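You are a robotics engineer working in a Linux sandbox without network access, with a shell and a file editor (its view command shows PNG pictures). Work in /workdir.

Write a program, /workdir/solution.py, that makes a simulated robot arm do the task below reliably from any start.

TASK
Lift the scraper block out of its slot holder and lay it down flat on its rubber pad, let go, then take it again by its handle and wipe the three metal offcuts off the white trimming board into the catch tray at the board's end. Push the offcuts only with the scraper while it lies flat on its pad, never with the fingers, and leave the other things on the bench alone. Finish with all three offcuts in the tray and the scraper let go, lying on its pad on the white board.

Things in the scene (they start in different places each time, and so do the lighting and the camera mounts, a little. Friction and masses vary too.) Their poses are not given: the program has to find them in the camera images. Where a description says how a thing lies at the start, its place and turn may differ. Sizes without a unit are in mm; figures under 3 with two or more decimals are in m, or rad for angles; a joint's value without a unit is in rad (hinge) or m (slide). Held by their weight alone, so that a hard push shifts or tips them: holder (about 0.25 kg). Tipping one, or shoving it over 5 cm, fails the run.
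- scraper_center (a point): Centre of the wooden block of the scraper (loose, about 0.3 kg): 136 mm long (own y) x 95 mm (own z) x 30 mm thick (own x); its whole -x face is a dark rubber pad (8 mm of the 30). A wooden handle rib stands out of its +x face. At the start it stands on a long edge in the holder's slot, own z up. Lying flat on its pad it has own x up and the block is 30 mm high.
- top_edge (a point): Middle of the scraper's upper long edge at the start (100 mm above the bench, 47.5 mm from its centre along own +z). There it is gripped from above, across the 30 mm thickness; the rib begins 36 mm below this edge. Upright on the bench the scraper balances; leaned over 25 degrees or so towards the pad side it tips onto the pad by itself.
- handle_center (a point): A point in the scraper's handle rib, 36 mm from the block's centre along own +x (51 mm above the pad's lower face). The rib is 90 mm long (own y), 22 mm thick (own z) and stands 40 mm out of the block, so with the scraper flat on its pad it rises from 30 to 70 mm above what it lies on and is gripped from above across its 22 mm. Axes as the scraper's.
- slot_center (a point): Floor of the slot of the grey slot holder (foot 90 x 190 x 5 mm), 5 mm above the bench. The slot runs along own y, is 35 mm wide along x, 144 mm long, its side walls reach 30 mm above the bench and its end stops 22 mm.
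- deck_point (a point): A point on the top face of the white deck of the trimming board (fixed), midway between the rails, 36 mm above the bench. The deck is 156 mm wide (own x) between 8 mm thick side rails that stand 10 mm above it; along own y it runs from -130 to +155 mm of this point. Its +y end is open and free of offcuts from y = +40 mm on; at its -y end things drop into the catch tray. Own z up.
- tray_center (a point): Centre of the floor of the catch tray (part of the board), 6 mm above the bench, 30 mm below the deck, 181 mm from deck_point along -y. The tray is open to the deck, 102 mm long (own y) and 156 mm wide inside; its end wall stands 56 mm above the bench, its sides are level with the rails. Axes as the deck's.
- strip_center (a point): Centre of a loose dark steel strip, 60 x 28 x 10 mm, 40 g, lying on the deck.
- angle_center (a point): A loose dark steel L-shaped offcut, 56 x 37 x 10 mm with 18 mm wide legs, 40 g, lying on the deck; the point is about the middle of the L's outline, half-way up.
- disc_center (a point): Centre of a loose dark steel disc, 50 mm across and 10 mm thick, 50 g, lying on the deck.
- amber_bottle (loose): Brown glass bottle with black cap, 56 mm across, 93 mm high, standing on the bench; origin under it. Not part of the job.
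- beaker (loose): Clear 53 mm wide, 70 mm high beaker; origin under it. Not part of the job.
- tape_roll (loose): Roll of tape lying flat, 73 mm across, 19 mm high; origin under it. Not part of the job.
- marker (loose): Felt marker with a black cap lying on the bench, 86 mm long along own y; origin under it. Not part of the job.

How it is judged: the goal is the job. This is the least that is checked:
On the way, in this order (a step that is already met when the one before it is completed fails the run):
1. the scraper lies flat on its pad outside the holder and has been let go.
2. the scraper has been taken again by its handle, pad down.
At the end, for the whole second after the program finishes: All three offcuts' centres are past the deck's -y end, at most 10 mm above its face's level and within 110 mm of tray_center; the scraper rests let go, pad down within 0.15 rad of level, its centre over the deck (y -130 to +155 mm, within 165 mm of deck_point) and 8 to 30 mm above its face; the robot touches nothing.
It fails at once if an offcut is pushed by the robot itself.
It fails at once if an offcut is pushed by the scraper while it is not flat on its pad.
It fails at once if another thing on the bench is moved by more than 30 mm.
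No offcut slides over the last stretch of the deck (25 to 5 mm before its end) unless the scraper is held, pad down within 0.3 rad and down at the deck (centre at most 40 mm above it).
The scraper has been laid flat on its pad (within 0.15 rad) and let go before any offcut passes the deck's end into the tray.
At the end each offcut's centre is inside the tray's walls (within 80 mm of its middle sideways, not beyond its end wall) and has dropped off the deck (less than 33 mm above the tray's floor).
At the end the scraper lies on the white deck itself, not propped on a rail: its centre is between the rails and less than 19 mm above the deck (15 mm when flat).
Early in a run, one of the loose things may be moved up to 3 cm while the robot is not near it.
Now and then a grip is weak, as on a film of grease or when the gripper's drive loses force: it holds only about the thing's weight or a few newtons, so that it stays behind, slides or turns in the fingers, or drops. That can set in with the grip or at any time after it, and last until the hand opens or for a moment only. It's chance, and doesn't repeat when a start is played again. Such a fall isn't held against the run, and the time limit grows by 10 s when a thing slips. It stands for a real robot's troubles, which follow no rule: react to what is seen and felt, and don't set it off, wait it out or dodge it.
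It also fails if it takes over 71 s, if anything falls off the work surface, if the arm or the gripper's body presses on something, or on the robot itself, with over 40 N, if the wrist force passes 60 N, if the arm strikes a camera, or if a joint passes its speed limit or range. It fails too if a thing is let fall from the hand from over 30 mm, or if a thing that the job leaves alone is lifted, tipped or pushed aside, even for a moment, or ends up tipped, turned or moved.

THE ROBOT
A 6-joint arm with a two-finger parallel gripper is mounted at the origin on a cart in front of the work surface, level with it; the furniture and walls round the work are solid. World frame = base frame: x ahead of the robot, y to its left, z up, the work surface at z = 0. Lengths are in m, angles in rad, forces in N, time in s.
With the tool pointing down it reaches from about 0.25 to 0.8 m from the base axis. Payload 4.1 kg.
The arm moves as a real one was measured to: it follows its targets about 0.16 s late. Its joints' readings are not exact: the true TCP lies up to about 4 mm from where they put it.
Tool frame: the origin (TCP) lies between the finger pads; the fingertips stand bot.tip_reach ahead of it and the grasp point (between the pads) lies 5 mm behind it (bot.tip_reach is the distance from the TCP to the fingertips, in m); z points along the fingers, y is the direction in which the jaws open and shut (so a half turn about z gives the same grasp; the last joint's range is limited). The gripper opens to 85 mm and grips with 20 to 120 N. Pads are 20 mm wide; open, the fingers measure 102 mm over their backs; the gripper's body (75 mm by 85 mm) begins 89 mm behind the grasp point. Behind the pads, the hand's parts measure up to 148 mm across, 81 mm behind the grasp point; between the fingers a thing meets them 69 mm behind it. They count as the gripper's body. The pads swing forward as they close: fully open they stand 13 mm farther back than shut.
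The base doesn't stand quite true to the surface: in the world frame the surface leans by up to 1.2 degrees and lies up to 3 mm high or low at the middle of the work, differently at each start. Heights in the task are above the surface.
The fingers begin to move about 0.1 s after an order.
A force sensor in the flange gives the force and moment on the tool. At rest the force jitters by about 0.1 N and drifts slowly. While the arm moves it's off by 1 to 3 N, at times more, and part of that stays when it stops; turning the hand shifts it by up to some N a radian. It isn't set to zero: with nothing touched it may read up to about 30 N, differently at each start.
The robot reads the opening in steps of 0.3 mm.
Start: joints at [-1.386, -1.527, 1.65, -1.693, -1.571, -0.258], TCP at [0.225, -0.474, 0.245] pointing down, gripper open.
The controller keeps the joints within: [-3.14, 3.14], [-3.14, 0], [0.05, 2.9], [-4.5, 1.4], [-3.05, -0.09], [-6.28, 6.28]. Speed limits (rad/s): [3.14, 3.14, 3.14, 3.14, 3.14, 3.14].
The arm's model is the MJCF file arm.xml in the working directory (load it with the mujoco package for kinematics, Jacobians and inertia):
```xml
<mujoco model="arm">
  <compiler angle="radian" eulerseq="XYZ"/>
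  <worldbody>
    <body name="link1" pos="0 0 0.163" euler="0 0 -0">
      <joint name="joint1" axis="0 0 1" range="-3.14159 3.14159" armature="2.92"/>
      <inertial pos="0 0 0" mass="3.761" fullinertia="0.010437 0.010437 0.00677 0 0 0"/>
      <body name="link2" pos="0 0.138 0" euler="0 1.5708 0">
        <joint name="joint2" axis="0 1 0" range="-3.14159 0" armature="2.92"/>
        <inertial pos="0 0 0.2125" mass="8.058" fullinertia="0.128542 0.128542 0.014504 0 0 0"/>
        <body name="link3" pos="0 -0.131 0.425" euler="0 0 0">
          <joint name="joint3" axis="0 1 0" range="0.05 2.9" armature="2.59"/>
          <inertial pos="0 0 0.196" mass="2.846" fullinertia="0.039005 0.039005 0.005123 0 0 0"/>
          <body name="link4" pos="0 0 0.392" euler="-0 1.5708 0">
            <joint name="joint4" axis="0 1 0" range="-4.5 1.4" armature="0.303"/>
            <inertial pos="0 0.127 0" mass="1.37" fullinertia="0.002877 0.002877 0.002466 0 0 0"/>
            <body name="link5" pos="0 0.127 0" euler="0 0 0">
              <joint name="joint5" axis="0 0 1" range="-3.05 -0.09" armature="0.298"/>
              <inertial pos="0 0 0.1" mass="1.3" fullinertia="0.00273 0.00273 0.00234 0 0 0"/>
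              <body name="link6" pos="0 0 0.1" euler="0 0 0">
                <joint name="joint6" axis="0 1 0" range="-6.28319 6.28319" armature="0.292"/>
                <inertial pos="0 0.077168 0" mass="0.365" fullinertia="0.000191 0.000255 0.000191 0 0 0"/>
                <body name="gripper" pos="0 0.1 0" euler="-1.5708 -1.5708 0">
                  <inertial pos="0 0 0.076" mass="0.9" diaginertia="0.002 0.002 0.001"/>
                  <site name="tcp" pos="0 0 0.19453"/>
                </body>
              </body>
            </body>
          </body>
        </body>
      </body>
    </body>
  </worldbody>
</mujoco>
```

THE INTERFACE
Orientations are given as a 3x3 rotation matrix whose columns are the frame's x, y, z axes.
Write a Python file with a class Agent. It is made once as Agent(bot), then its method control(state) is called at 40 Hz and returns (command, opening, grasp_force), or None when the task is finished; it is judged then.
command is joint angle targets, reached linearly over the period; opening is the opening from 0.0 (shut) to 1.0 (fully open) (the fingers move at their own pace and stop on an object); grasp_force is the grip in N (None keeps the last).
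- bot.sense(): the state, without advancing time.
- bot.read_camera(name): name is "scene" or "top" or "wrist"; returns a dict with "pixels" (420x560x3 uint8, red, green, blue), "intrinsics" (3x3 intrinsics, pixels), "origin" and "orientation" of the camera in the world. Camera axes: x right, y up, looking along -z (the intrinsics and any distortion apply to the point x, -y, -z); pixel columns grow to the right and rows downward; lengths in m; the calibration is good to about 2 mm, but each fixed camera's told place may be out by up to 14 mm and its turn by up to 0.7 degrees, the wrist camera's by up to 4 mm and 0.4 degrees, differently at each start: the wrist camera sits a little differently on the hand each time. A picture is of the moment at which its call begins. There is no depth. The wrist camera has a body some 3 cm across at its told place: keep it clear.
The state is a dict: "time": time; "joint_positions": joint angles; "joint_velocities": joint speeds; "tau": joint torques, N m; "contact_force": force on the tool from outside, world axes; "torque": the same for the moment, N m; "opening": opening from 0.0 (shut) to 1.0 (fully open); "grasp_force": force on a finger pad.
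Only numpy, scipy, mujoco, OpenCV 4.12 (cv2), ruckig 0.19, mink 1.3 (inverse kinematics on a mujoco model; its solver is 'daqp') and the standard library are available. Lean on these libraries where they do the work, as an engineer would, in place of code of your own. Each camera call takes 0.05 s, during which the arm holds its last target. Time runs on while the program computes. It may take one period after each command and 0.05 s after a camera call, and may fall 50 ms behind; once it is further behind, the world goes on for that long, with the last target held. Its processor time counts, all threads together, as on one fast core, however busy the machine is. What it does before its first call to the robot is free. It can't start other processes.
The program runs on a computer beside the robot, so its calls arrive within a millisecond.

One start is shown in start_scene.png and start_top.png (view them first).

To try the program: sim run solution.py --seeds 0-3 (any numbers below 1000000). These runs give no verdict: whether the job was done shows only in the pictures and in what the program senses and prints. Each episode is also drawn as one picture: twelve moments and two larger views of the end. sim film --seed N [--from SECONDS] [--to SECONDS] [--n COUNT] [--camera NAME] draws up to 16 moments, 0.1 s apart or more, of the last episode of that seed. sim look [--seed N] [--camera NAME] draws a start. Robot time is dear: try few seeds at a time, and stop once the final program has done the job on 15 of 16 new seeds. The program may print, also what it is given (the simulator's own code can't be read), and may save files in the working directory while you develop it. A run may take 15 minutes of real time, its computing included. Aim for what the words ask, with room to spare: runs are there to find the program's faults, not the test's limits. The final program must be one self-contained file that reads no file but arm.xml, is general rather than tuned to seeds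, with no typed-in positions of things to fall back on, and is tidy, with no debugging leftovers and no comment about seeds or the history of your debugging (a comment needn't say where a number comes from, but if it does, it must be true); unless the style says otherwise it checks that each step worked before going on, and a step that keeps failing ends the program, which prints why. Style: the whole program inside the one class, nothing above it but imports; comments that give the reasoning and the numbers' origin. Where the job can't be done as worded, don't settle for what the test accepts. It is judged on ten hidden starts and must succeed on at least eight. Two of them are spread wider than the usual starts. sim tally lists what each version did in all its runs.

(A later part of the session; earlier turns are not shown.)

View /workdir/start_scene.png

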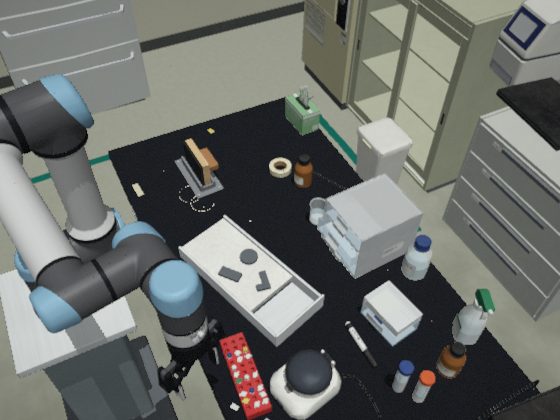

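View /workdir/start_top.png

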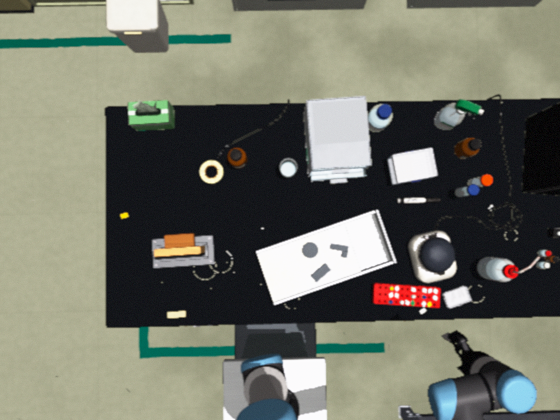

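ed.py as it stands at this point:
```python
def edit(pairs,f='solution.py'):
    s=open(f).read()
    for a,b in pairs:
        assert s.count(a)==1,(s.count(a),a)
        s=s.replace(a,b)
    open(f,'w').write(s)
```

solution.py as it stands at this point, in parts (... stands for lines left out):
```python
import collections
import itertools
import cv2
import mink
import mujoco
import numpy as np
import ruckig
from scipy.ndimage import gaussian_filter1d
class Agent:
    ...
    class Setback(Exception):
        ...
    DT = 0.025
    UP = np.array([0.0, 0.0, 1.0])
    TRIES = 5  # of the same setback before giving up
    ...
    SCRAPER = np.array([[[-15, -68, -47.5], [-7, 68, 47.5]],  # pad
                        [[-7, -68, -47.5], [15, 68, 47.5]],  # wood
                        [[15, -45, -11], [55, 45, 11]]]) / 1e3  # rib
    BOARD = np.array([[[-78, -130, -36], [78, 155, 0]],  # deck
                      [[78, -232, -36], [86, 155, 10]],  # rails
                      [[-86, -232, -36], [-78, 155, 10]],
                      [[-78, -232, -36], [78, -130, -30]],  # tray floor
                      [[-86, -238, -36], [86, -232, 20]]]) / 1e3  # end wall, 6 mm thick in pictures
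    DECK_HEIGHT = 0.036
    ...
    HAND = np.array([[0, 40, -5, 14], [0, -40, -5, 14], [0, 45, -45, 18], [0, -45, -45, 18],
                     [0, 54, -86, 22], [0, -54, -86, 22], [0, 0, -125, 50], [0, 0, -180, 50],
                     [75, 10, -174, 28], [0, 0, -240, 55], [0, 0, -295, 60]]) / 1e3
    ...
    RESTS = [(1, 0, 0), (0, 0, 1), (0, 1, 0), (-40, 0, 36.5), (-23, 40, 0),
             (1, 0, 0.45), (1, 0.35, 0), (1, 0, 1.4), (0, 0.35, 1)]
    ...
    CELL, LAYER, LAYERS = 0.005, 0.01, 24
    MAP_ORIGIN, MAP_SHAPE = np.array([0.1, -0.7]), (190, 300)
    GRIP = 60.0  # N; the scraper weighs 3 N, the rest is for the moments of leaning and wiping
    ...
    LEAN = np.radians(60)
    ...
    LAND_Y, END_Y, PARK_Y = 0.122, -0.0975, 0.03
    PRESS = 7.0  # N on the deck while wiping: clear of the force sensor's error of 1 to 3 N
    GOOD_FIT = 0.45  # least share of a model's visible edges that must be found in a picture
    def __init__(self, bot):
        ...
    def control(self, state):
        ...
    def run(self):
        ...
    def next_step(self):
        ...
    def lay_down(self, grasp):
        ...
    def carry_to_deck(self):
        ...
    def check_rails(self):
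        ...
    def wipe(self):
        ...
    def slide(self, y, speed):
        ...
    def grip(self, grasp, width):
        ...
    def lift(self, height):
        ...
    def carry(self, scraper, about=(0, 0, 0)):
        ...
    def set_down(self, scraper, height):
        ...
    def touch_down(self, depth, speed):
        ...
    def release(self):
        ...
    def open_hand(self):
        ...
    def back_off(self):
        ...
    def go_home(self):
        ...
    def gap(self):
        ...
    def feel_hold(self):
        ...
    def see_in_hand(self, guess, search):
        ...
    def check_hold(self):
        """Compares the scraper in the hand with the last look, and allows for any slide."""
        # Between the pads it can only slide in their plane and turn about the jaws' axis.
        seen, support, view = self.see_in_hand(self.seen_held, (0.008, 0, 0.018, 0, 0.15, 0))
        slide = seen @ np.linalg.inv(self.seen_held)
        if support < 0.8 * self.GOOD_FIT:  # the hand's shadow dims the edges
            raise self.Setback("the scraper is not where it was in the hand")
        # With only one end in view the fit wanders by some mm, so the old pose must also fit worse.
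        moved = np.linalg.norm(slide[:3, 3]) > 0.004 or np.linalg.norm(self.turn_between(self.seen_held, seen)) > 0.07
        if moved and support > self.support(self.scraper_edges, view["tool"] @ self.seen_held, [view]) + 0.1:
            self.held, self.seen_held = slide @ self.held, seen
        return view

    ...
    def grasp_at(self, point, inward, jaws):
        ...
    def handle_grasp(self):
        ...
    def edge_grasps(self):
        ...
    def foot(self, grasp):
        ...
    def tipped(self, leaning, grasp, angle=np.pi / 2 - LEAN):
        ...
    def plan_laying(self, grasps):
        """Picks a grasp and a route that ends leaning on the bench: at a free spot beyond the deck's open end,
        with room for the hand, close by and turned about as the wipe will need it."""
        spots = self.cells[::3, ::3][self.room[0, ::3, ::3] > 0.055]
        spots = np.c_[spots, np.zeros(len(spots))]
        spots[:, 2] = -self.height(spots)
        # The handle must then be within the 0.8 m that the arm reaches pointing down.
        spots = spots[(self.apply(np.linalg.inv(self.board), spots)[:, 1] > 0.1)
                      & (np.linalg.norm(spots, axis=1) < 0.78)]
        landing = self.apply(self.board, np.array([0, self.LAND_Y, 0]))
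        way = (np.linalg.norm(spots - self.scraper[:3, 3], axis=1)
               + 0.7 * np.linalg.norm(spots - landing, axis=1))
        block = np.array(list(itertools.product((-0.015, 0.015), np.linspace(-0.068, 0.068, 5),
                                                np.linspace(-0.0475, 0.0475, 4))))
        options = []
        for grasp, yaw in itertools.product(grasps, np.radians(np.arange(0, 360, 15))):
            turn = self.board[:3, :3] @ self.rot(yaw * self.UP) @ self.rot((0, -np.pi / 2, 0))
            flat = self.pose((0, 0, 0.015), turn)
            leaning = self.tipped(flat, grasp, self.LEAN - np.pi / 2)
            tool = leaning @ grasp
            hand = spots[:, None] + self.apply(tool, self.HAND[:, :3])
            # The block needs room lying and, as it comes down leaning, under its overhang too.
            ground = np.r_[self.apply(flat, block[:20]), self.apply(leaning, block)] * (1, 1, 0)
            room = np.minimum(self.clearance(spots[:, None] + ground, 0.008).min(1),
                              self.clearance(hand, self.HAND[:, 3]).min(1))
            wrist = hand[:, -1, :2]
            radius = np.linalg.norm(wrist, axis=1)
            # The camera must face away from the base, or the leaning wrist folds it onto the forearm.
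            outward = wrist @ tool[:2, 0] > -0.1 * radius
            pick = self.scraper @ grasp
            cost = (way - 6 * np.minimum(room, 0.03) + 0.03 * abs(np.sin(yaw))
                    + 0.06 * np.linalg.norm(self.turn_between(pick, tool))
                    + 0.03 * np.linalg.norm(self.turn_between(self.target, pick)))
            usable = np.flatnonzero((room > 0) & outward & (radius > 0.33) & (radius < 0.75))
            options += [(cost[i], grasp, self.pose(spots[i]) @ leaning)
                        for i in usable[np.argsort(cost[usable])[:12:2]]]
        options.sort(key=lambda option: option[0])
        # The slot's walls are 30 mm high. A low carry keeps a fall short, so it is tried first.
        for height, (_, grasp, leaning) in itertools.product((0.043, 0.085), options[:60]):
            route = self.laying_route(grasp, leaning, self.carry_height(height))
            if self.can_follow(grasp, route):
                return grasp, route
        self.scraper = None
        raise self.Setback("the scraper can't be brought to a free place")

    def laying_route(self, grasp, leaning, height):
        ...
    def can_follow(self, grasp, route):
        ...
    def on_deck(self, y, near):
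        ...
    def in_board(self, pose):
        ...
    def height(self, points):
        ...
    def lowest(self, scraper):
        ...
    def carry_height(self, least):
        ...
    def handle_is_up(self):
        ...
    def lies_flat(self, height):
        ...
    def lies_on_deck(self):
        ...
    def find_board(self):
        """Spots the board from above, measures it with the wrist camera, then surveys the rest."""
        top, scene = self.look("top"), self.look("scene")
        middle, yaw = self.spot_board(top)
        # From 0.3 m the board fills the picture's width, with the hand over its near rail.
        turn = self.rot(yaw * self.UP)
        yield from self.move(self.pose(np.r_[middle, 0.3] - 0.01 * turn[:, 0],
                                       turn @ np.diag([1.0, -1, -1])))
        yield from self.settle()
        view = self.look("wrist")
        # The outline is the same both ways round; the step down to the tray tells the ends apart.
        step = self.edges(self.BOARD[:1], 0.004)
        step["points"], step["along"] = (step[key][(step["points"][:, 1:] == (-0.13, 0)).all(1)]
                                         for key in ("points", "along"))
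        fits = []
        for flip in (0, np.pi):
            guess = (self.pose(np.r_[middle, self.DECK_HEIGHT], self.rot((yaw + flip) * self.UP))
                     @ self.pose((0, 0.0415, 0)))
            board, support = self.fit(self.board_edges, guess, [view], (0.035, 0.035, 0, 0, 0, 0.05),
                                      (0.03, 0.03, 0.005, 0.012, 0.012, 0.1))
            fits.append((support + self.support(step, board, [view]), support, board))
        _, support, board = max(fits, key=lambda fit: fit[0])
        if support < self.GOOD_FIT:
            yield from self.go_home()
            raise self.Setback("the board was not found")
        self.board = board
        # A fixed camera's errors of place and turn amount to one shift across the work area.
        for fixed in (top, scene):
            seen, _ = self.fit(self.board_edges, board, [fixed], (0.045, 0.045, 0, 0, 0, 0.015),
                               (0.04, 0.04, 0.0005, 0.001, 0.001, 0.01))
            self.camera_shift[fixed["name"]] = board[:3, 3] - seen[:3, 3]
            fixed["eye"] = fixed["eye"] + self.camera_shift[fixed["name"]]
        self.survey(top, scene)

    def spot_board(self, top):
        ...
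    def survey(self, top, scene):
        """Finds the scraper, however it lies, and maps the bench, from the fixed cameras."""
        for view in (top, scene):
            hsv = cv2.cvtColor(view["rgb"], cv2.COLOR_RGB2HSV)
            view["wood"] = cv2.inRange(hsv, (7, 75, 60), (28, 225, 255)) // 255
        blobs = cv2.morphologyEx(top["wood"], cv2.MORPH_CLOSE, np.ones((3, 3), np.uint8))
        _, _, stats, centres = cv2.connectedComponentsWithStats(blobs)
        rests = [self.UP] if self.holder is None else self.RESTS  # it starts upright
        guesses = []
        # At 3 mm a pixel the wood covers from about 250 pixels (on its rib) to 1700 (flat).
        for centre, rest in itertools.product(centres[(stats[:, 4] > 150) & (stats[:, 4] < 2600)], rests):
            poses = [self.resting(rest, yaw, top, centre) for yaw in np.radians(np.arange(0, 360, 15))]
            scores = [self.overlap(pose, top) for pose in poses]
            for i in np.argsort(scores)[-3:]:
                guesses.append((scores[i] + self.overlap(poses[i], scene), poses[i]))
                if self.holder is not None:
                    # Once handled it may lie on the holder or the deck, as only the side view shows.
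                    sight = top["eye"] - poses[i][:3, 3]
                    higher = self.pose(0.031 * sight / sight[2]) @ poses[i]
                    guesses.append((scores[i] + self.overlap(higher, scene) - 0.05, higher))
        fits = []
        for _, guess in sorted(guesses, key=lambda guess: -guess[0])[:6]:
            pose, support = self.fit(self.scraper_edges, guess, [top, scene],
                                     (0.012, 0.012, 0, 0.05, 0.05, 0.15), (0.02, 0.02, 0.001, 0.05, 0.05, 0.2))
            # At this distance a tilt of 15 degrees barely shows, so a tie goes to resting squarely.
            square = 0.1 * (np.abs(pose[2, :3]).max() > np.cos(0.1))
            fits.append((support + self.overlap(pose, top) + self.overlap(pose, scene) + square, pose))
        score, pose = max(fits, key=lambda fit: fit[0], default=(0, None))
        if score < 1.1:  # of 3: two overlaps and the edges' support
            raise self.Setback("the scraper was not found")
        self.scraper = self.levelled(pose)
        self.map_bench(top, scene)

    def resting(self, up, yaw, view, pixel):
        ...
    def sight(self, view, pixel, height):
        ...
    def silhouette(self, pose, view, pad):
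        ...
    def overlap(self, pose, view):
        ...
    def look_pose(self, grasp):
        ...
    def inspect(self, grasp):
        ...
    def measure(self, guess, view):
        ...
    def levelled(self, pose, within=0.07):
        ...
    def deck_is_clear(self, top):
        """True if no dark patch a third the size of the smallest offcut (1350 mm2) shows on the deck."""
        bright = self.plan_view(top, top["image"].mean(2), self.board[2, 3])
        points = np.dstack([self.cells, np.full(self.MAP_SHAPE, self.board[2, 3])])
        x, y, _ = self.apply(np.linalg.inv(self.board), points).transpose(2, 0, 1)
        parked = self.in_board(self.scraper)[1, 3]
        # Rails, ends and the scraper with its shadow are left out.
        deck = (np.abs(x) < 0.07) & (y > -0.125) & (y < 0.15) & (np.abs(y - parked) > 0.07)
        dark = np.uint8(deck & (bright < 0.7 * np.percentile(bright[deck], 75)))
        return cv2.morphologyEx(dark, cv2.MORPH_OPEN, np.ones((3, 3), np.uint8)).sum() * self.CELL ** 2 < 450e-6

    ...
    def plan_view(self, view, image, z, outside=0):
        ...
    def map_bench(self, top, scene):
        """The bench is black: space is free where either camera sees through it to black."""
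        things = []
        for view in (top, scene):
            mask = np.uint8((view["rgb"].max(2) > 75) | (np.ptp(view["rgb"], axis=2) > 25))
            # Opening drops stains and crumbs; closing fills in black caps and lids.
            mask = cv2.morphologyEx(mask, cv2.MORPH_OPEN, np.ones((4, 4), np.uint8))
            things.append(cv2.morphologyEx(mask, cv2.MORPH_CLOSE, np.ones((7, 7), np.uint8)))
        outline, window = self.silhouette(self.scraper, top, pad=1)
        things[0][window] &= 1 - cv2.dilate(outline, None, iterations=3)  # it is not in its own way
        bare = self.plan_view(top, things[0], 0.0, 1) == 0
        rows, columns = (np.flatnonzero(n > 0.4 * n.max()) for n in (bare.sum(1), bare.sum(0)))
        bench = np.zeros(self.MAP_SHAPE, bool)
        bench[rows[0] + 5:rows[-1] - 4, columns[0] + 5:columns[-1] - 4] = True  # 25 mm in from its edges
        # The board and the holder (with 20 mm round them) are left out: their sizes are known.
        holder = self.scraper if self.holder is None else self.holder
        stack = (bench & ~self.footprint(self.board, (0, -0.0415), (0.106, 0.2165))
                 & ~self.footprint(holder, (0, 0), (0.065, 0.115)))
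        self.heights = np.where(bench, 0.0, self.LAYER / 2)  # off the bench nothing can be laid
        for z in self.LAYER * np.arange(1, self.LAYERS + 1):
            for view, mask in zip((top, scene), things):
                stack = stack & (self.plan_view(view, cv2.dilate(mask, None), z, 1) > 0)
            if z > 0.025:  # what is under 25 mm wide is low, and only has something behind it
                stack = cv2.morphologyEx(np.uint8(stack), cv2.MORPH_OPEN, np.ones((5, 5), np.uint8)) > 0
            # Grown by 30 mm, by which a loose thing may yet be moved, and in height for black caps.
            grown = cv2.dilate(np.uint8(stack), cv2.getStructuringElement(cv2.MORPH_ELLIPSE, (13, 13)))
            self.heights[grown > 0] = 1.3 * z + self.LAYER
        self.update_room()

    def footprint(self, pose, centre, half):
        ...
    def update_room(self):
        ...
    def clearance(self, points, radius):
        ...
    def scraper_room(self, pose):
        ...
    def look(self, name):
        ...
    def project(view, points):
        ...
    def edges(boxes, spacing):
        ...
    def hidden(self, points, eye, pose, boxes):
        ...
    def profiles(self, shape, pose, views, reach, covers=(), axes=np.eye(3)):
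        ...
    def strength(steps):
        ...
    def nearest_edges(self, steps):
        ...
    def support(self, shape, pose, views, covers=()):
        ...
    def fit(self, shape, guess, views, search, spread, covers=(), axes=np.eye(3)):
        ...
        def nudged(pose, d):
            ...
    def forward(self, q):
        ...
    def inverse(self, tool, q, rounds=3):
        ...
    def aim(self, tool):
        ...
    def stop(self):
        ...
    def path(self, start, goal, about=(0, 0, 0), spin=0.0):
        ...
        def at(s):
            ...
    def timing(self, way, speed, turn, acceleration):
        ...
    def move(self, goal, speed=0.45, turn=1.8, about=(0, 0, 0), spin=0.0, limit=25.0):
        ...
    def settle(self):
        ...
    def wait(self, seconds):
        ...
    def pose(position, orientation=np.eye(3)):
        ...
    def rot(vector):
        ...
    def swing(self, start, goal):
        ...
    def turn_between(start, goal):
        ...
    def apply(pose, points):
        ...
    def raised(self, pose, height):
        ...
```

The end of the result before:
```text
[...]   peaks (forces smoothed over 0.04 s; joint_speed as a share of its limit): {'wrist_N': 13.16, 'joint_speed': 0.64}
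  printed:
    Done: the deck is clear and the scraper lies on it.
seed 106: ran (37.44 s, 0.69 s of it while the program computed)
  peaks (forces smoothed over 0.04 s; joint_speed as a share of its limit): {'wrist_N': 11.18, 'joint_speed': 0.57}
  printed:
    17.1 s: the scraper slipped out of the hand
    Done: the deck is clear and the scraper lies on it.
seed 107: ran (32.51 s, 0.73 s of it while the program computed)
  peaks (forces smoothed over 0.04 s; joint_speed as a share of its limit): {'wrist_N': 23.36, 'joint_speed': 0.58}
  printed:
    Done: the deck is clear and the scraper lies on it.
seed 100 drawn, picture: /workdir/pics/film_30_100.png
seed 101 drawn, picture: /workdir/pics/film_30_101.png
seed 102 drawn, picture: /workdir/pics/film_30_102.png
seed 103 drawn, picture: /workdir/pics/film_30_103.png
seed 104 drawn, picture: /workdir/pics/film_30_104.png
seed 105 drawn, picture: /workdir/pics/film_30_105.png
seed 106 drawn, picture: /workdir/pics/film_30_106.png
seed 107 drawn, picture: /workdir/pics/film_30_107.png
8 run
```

```bash
cd /workdir; cp solution.py /tmp/before.py; python - <<'E'
from ed import edit
import ast
edit([
("# From 0.3 m the board fills the picture's width, with the hand over its near rail.","# From 0.3 m the whole board shows in the wrist picture, above the fingers."),
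('''        moved = np.linalg.norm(slide[:3, 3]) > 0.004 or np.linalg.norm(self.turn_between(self.seen_held, seen)) > 0.07
''','''        moved = (np.linalg.norm(slide[:3, 3]) > 0.004
                 or np.linalg.norm(self.turn_between(self.seen_held, seen)) > 0.07)
'''),
('''        block = np.array(list''','''        # Points round the block, the first 20 of them on its pad.
        block = np.array(list'''),
('''            cost = (way''','''            # In metres of travel; room counts most, up to 30 mm, as the map is only good to about 10.
            cost = (way'''),
('''        for view in (top, scene):
            hsv =''','''        for view in (top, scene):  # wood is orange to yellow, stronger in colour than the floor or the deck
            hsv ='''),
])
print(ast.dump(ast.parse(open('solution.py').read()))==ast.dump(ast.parse(open('/tmp/before.py').read())))
E
sim run solution.py --seeds 108-115; python - <<'E'
import cv2,numpy as np,glob
fs=[sorted(glob.glob(f'/workdir/pics/film_*_{s}.png'))[-1] for s in range(100,116)]
ims=[cv2.putText(cv2.imread(f)[675:,600:][100:360,80:460].copy(),f[-7:-4],(5,250),0,.6,(0,255,0),2) for f in fs]
cv2.imwrite('/workdir/m.png',cv2.resize(np.vstack([np.hstack(ims[i:i+4]) for i in range(0,16,4)]),None,fx=1.3,fy=1.3,interpolation=cv2.INTER_CUBIC))
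E
```

View /workdir/m.png

```text
True
seed 108: ran (38.34 s, 0.79 s of it while the program computed)
  peaks (forces smoothed over 0.04 s; joint_speed as a share of its limit): {'wrist_N': 15.73, 'joint_speed': 0.57}
  printed:
    17.9 s: the scraper slipped out of the hand
    Done: the deck is clear and the scraper lies on it.
seed 109: ran (32.7 s, 0.72 s of it while the program computed)
  peaks (forces smoothed over 0.04 s; joint_speed as a share of its limit): {'wrist_N': 11.7, 'joint_speed': 0.64}
  printed:
    Done: the deck is clear and the scraper lies on it.
seed 110: ran (39.71 s, 0.68 s of it while the program computed)
  peaks (forces smoothed over 0.04 s; joint_speed as a share of its limit): {'wrist_N': 20.75, 'joint_speed': 0.68}
  printed:
    23.7 s: the grip weakened during the wipe
    Done: the deck is clear and the scraper lies on it.
seed 111: ran (33.5 s, 0.8 s of it while the program computed)
  peaks (forces smoothed over 0.04 s; joint_speed as a share of its limit): {'wrist_N': 17.1, 'joint_speed': 0.67}
  printed:
    Done: the deck is clear and the scraper lies on it.
seed 112: ran (34.29 s, 0.77 s of it while the program computed)
  peaks (forces smoothed over 0.04 s; joint_speed as a share of its limit): {'wrist_N': 11.65, 'joint_speed': 0.69}
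  printed:
    Done: the deck is clear and the scraper lies on it.
seed 113: ran (32.68 s, 0.81 s of it while the program computed)
  peaks (forces smoothed over 0.04 s; joint_speed as a share of its limit): {'wrist_N': 17.12, 'joint_speed': 0.66}
  printed:
    Done: the deck is clear and the scraper lies on it.
seed 114: ran (33.16 s, 0.73 s of it while the program computed)
  peaks (forces smoothed over 0.04 s; joint_speed as a share of its limit): {'wrist_N': 12.27, 'joint_speed': 0.67}
  printed:
    Done: the deck is clear and the scraper lies on it.
seed 115: ran (32.96 s, 0.76 s of it while the program computed)
  peaks (forces smoothed over 0.04 s; joint_speed as a share of its limit): {'wrist_N': 19.89, 'joint_speed': 0.58}
  printed:
    Done: the deck is clear and the scraper lies on it.
seed 108 drawn, picture: /workdir/pics/film_38_108.png
seed 109 drawn, picture: /workdir/pics/film_38_109.png
seed 110 drawn, picture: /workdir/pics/film_38_110.png
seed 111 drawn, picture: /workdir/pics/film_38_111.png
seed 112 drawn, picture: /workdir/pics/film_38_112.png
seed 113 drawn, picture: /workdir/pics/film_38_113.png
seed 114 drawn, picture: /workdir/pics/film_38_114.png
seed 115 drawn, picture: /workdir/pics/film_38_115.png
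8 run
```

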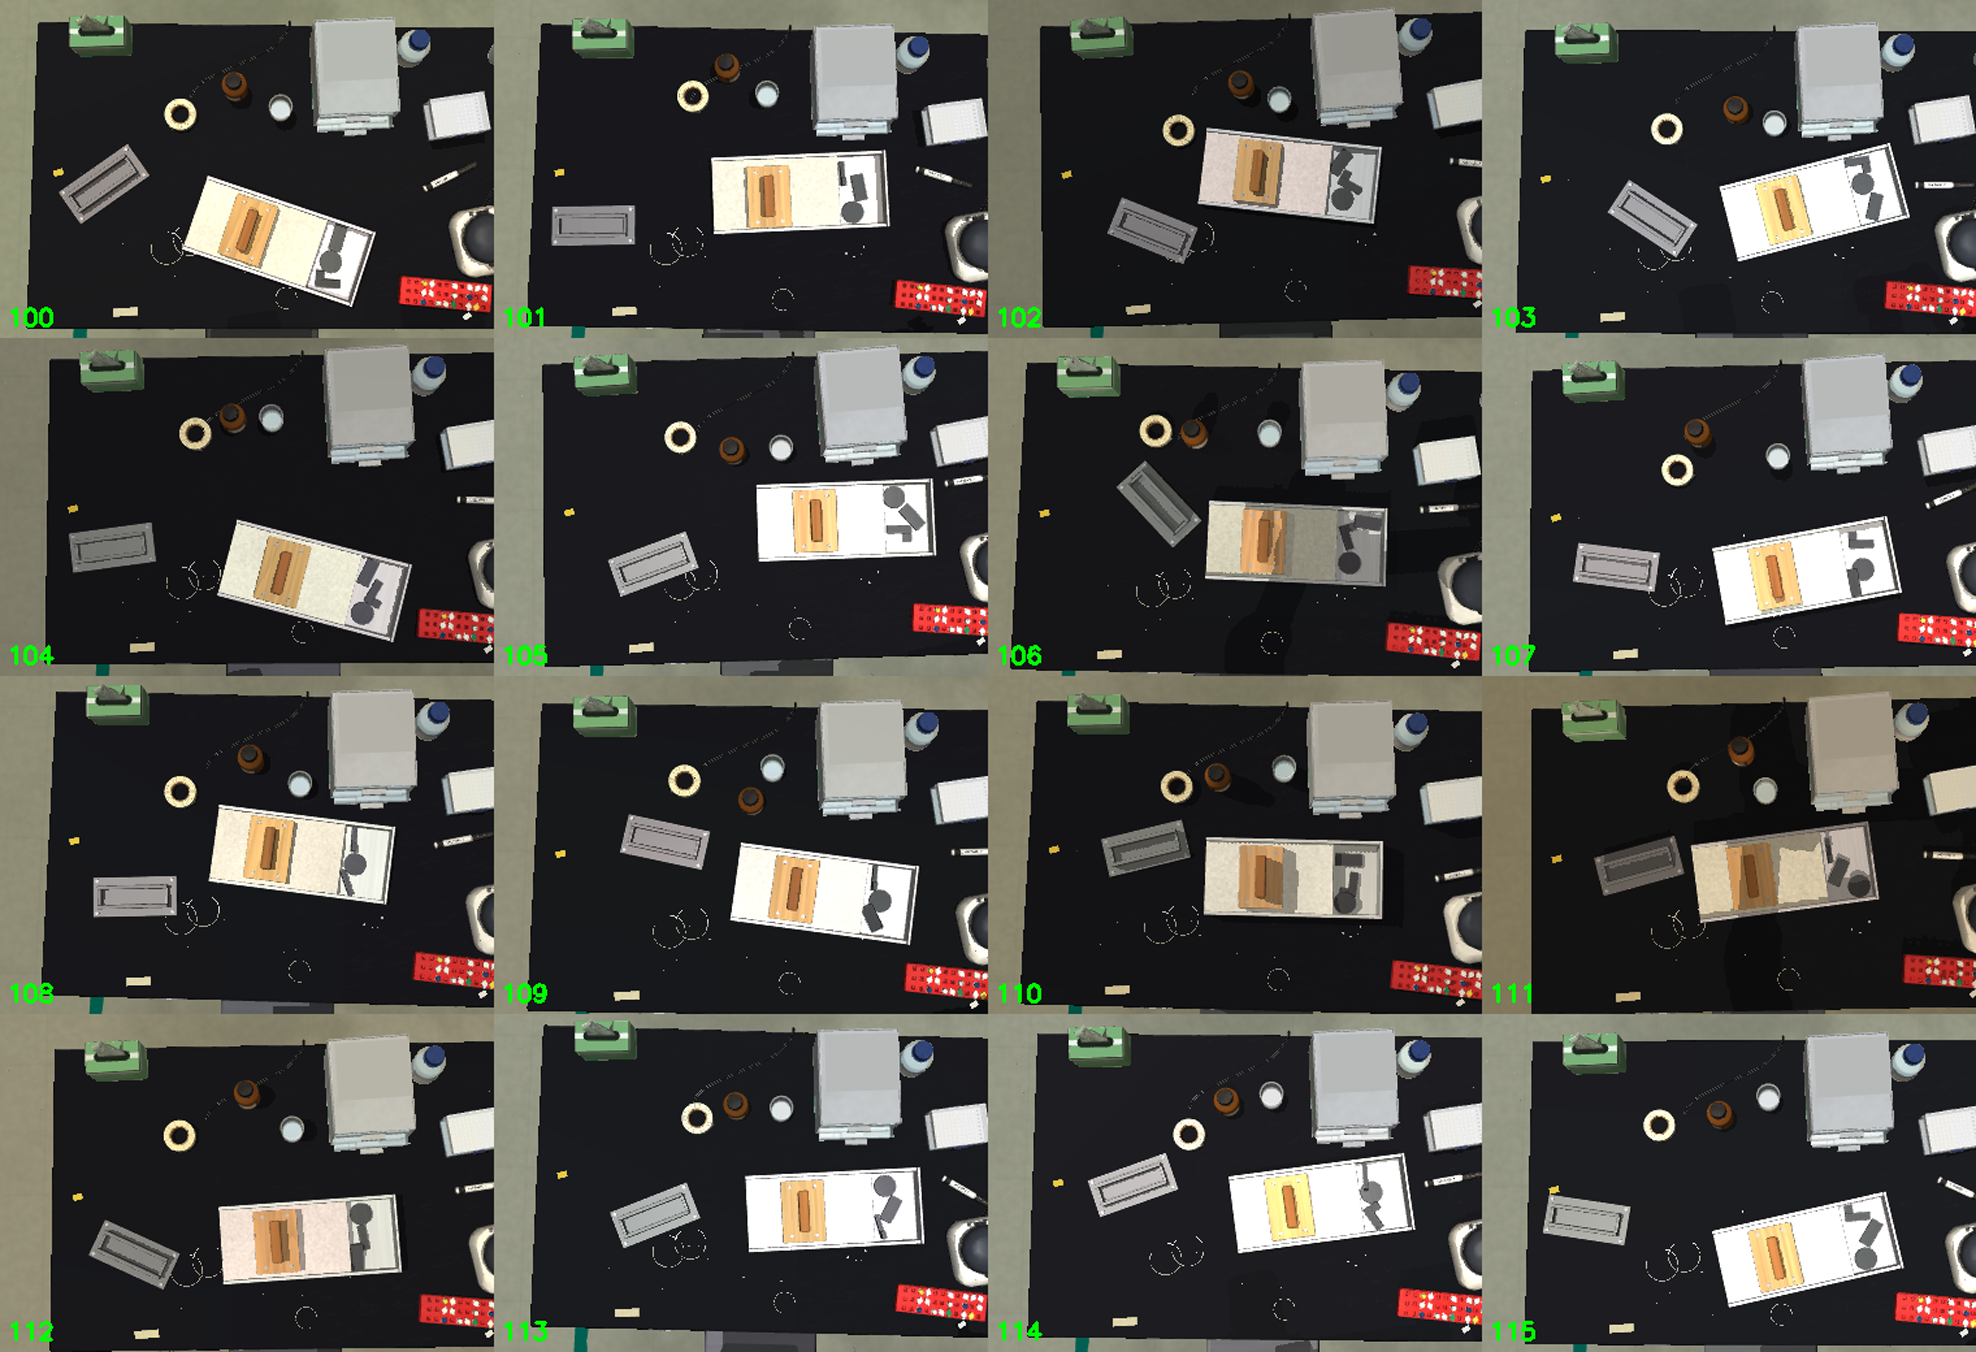

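```bash
cd /workdir; fs=""; for s in 106 111 110 102; do fs="$fs $(sim look --seed $s --camera top | awk '{print $2}')"; done; python - $fs <<'E'
import cv2,numpy as np,sys
ims=[]
for f in sys.argv[1:]:
    im=cv2.imread(f)[170:310,230:420]; g=cv2.blur(im.mean(2),(2,2)); 
    ims.append(cv2.resize(im,None,fx=4,fy=4,interpolation=0))
    print(f,np.histogram(g,np.arange(40,270,15))[0])
print(np.arange(40,270,15))
cv2.imwrite('m.png',np.vstack([np.hstack(ims[:2]),np.hstack(ims[2:])]))
E
```

View /workdir/m.png

```text
/workdir/pics/look_9.png [ 322  490  285  267  369  247  306  301  387  710 2629  356  637 2221
 2597]
/workdir/pics/look_10.png [ 260  432  246  362  342  224  251  227  338  902 1537  453 1216 3944
  424]
/workdir/pics/look_11.png [ 316  234  219  566  292  146  167  218  416  504  398  670 1435 4119
 1946]
/workdir/pics/look_12.png [6992  533  253  295  683  350  196  198  159  281  429  523  639 2745
 3201]
[ 40  55  70  85 100 115 130 145 160 175 190 205 220 235 250 265]
```

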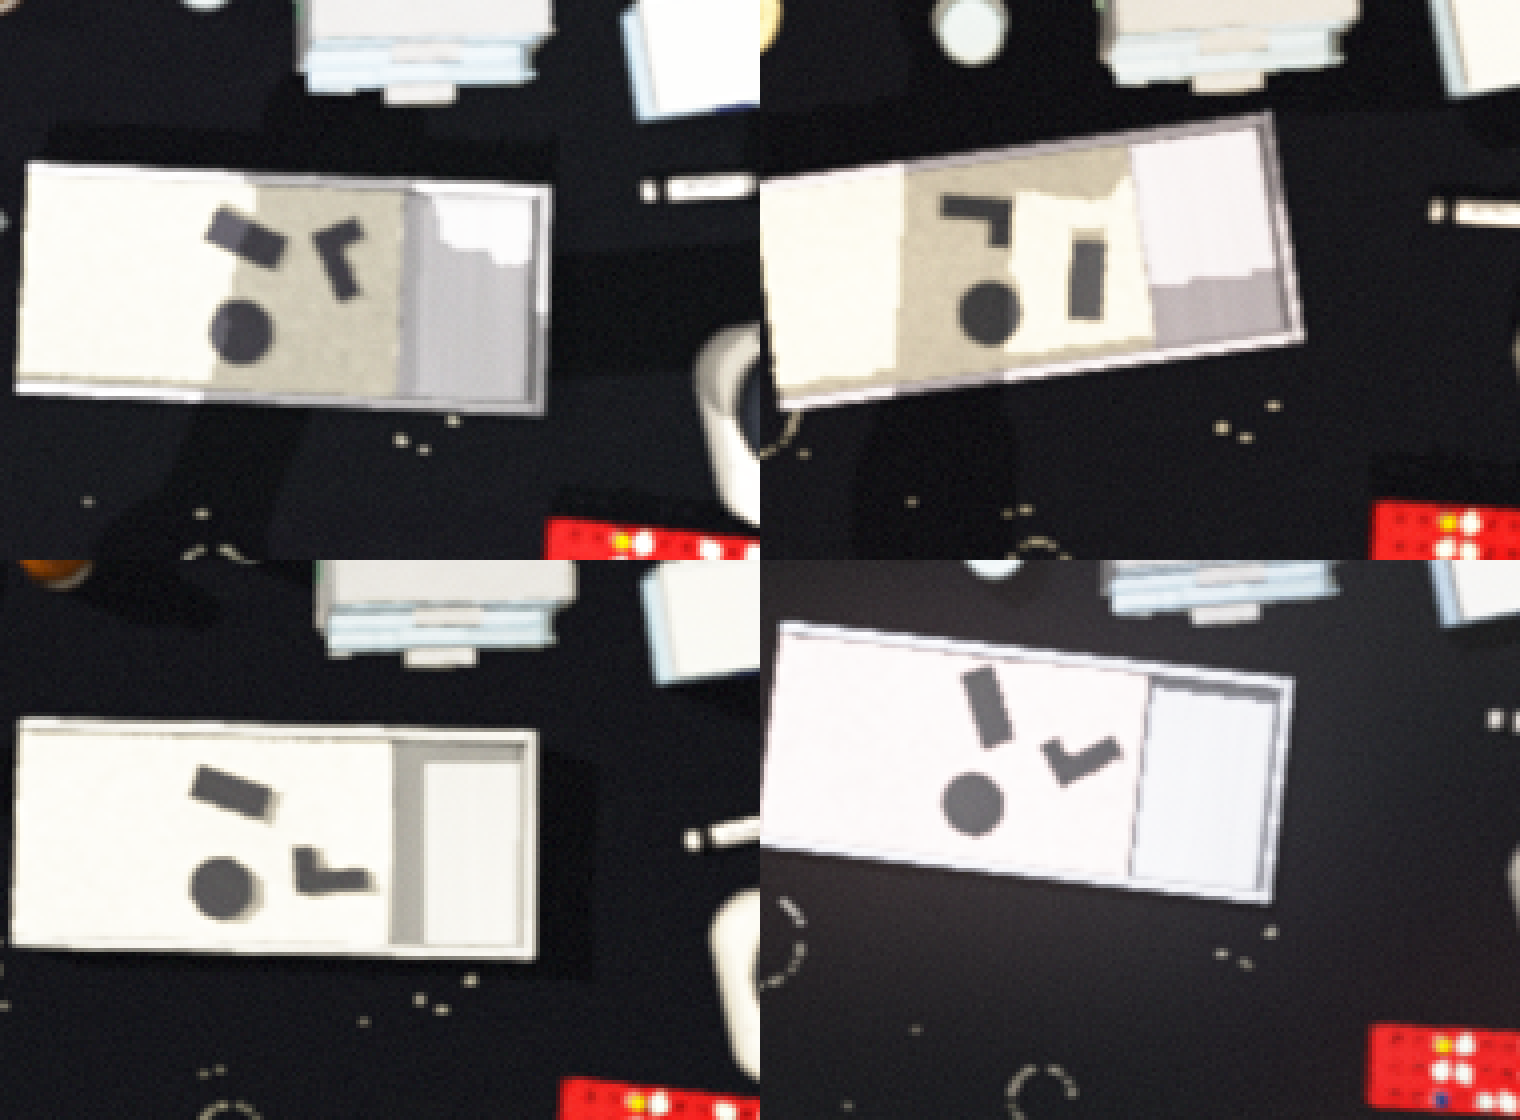

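```bash
cd /workdir; python - <<'E'
from ed import edit
edit([('''        dark = np.uint8(deck & (bright < 0.7 *''','''        # In pictures the arm's shadow keeps about 0.75 of the deck's brightness, the steel about half or less.
        dark = np.uint8(deck & (bright < 0.63 *''')])
E
cat > t7.py <<'E'
import pickle,glob,numpy as np,cv2
exec(open('solution.py').read())
def V(v): v=dict(v); v['image']=np.float32(v['rgb']); return v
for n in sorted(glob.glob('d/r_*')):
    D=pickle.load(open(n,'rb')); a=Agent(None); a.board=D['F'][2]['guess']; top=V(D['F'][4]['views'][0])
    b=a.plan_view(top,top['image'].mean(2),a.board[2,3]); x,y,_=a.apply(np.linalg.inv(a.board),np.dstack([a.cells,np.full(a.MAP_SHAPE,a.board[2,3])])).transpose(2,0,1)
    deck=(abs(x)<.07)&(y>-.125)&(y<.15); ref=np.percentile(b[deck],75)
    d=cv2.morphologyEx(np.uint8(deck&(b<.63*ref)),cv2.MORPH_OPEN,np.ones((3,3),np.uint8))
    a.scraper=a.board@a.pose((0,.03,0))
    print(n[-9:-4],'ratio %.2f'%(np.median(b[d>0])/ref),sorted(cv2.connectedComponentsWithStats(d)[2][1:,4]*25),'end clear',a.deck_is_clear(V(D['last']['top'])))
E
python t7.py | sed 's/np.int32//g'; diff <(python -c "import ast;print(ast.unparse(ast.parse(open('/tmp/before.py').read())))") <(python -c "import ast;print(ast.unparse(ast.parse(open('solution.py').read())))"); sim run solution.py --seeds 116-117; sim tally | tail -25
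```

```text
61575 ratio 0.47 [(1250), (1625)] end clear True
79278 ratio 0.45 [(375), (525), (1225), (1500)] end clear True
79657 ratio 0.50 [(600), (1150), (1500)] end clear True
79708 ratio 0.51 [(450), (975), (1500)] end clear True
79845 ratio 0.41 [(225), (650), (1500), (1700)] end clear True
81651 ratio 0.56 [(225), (1100), (1475)] end clear True
03642 ratio 0.49 [(975), (1175), (1675)] end clear False
07977 ratio 0.50 [(575), (1200), (1525)] end clear True
12199 ratio 0.45 [(300), (1250), (1750)] end clear True
31654 ratio 0.53 [(525), (1225), (1600)] end clear True
35625 ratio 0.49 [(1050), (1225), (1675)] end clear True
39696 ratio 0.41 [(1050), (1350), (1700)] end clear True
54533 ratio 0.39 [(775), (1600), (1675)] end clear True
54939 ratio 0.53 [(500), (1000), (1550)] end clear True
55658 ratio 0.49 [(950), (1125), (1500)] end clear True
55977 ratio 0.62 [(225), (375)] end clear True
57995 ratio 0.46 [(550), (1275), (1700)] end clear True
58022 ratio 0.46 [(775), (1175), (1500)] end clear True
87429 ratio 0.49 [(950), (1125), (1575)] end clear True
90133 ratio 0.46 [(550), (1275), (1700)] end clear True
592c592
<         dark = np.uint8(deck & (bright < 0.7 * np.percentile(bright[deck], 75)))
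---
>         dark = np.uint8(deck & (bright < 0.63 * np.percentile(bright[deck], 75)))
seed 116: ran (32.7 s, 0.65 s of it while the program computed)
  peaks (forces smoothed over 0.04 s; joint_speed as a share of its limit): {'wrist_N': 17.41, 'joint_speed': 0.63}
  printed:
    Done: the deck is clear and the scraper lies on it.
seed 117: ran (32.19 s, 0.54 s of it while the program computed)
  peaks (forces smoothed over 0.04 s; joint_speed as a share of its limit): {'wrist_N': 11.53, 'joint_speed': 0.67}
  printed:
    Done: the deck is clear and the scraper lies on it.
seed 116 drawn, picture: /workdir/pics/film_40_116.png
seed 117 drawn, picture: /workdir/pics/film_40_117.png
2 run
versions 1-3: 8 runs
version 4, drop1.py: 1 runs, on seeds 7; peak wrist force 52 N, highest fall 7 mm, largest shift of a thing to be left alone 25 mm
version 5, drop2.py: 1 runs, on seeds 8; peak wrist force 12 N, highest fall 7 mm, largest shift of a thing to be left alone 3 mm
version 6, drop3.py: 1 runs, on seeds 9; peak wrist force 12 N, highest fall 158 mm, largest shift of a thing to be left alone 2 mm
version 7, drop1.py: 1 runs, on seeds 10; peak wrist force 19 N, highest fall 24 mm, largest shift of a thing to be left alone 5 mm
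version 8, drop2.py: 1 runs, on seeds 7; peak wrist force 9 N, highest fall 18 mm, largest shift of a thing to be left alone 0 mm
version 9, drop3.py: 1 runs, on seeds 11; peak wrist force 13 N, highest fall 4 mm, largest shift of a thing to be left alone 0 mm
version 10, dev.py: 6 runs, on seeds 12-17; peak wrist force 26 N, highest fall 10 mm, largest shift of a thing to be left alone 5 mm
version 11, dev.py: 1 runs, on seeds 12; peak wrist force 11 N, highest fall 6 mm, largest shift of a thing to be left alone 0 mm
version 12, skew.py: 1 runs, on seeds 17; peak wrist force 10 N, highest fall 4 mm, largest shift of a thing to be left alone 0 mm
version 13, solution.py: 8 runs, on seeds 100-107; peak wrist force 23 N, highest fall 8 mm, largest shift of a thing to be left alone 0 mm
version 14, solution.py: 8 runs, on seeds 108-115; peak wrist force 21 N, highest fall 6 mm, largest shift of a thing to be left alone 0 mm
version 15, solution.py as it stands: 2 runs, on seeds 116-117; peak wrist force 17 N, highest fall 6 mm, largest shift of a thing to be left alone 0 mm
```

```bash
cd /workdir; python - <<'E'
from ed import edit
import ast,cv2,numpy as np
edit([('''the steel about half or less.
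        dark = np.uint8(deck & (bright < 0.63 *''','''the steel 0.4 to 0.65.
        dark = np.uint8(deck & (bright < 0.7 *''')])
print('same code as the 16 runs:',ast.dump(ast.parse(open('solution.py').read()))==ast.dump(ast.parse(open('/tmp/before.py').read())))
cv2.imwrite('/tmp/e.png',np.hstack([cv2.imread(f'pics/film_40_{s}.png')[675:,600:] for s in (116,117)]))
E
sed -i 's/<.63\*ref/<.7*ref/' t7.py; python t7.py | sed 's/np.int32//g' | grep 55977; sim tally | head -8; mkdir -p /tmp/dev; mv d sheets m.png probe.py vis.py off.py ov.py lg.py t*.py drop*.py dev.py devtail.py skew.py ed.py /tmp/dev/; rm -rf __pycache__; ls; grep -niE "seed|debug" solution.py
```

View /tmp/e.png

```text
same code as the 16 runs: True
55977 ratio 0.63 [(300), (1100), (1525)] end clear True
versions 1-3: 8 runs
version 4, drop1.py: 1 runs, on seeds 7; peak wrist force 52 N, highest fall 7 mm, largest shift of a thing to be left alone 25 mm
version 5, drop2.py: 1 runs, on seeds 8; peak wrist force 12 N, highest fall 7 mm, largest shift of a thing to be left alone 3 mm
version 6, drop3.py: 1 runs, on seeds 9; peak wrist force 12 N, highest fall 158 mm, largest shift of a thing to be left alone 2 mm
version 7, drop1.py: 1 runs, on seeds 10; peak wrist force 19 N, highest fall 24 mm, largest shift of a thing to be left alone 5 mm
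version 8, drop2.py: 1 runs, on seeds 7; peak wrist force 9 N, highest fall 18 mm, largest shift of a thing to be left alone 0 mm
version 9, drop3.py: 1 runs, on seeds 11; peak wrist force 13 N, highest fall 4 mm, largest shift of a thing to be left alone 0 mm
version 10, dev.py: 6 runs, on seeds 12-17; peak wrist force 26 N, highest fall 10 mm, largest shift of a thing to be left alone 5 mm
arm.xml
pics
solution.py
start_scene.png
start_top.png
```

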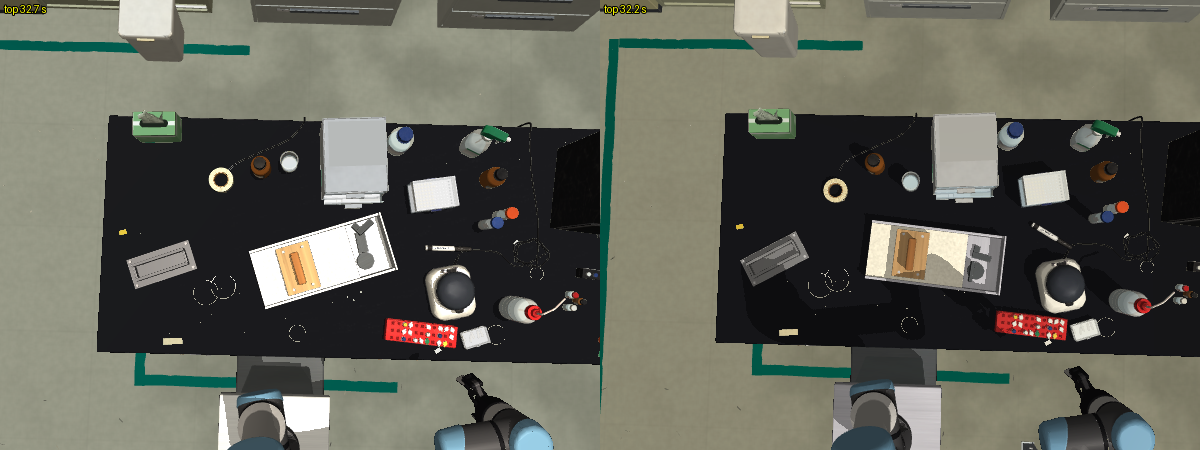

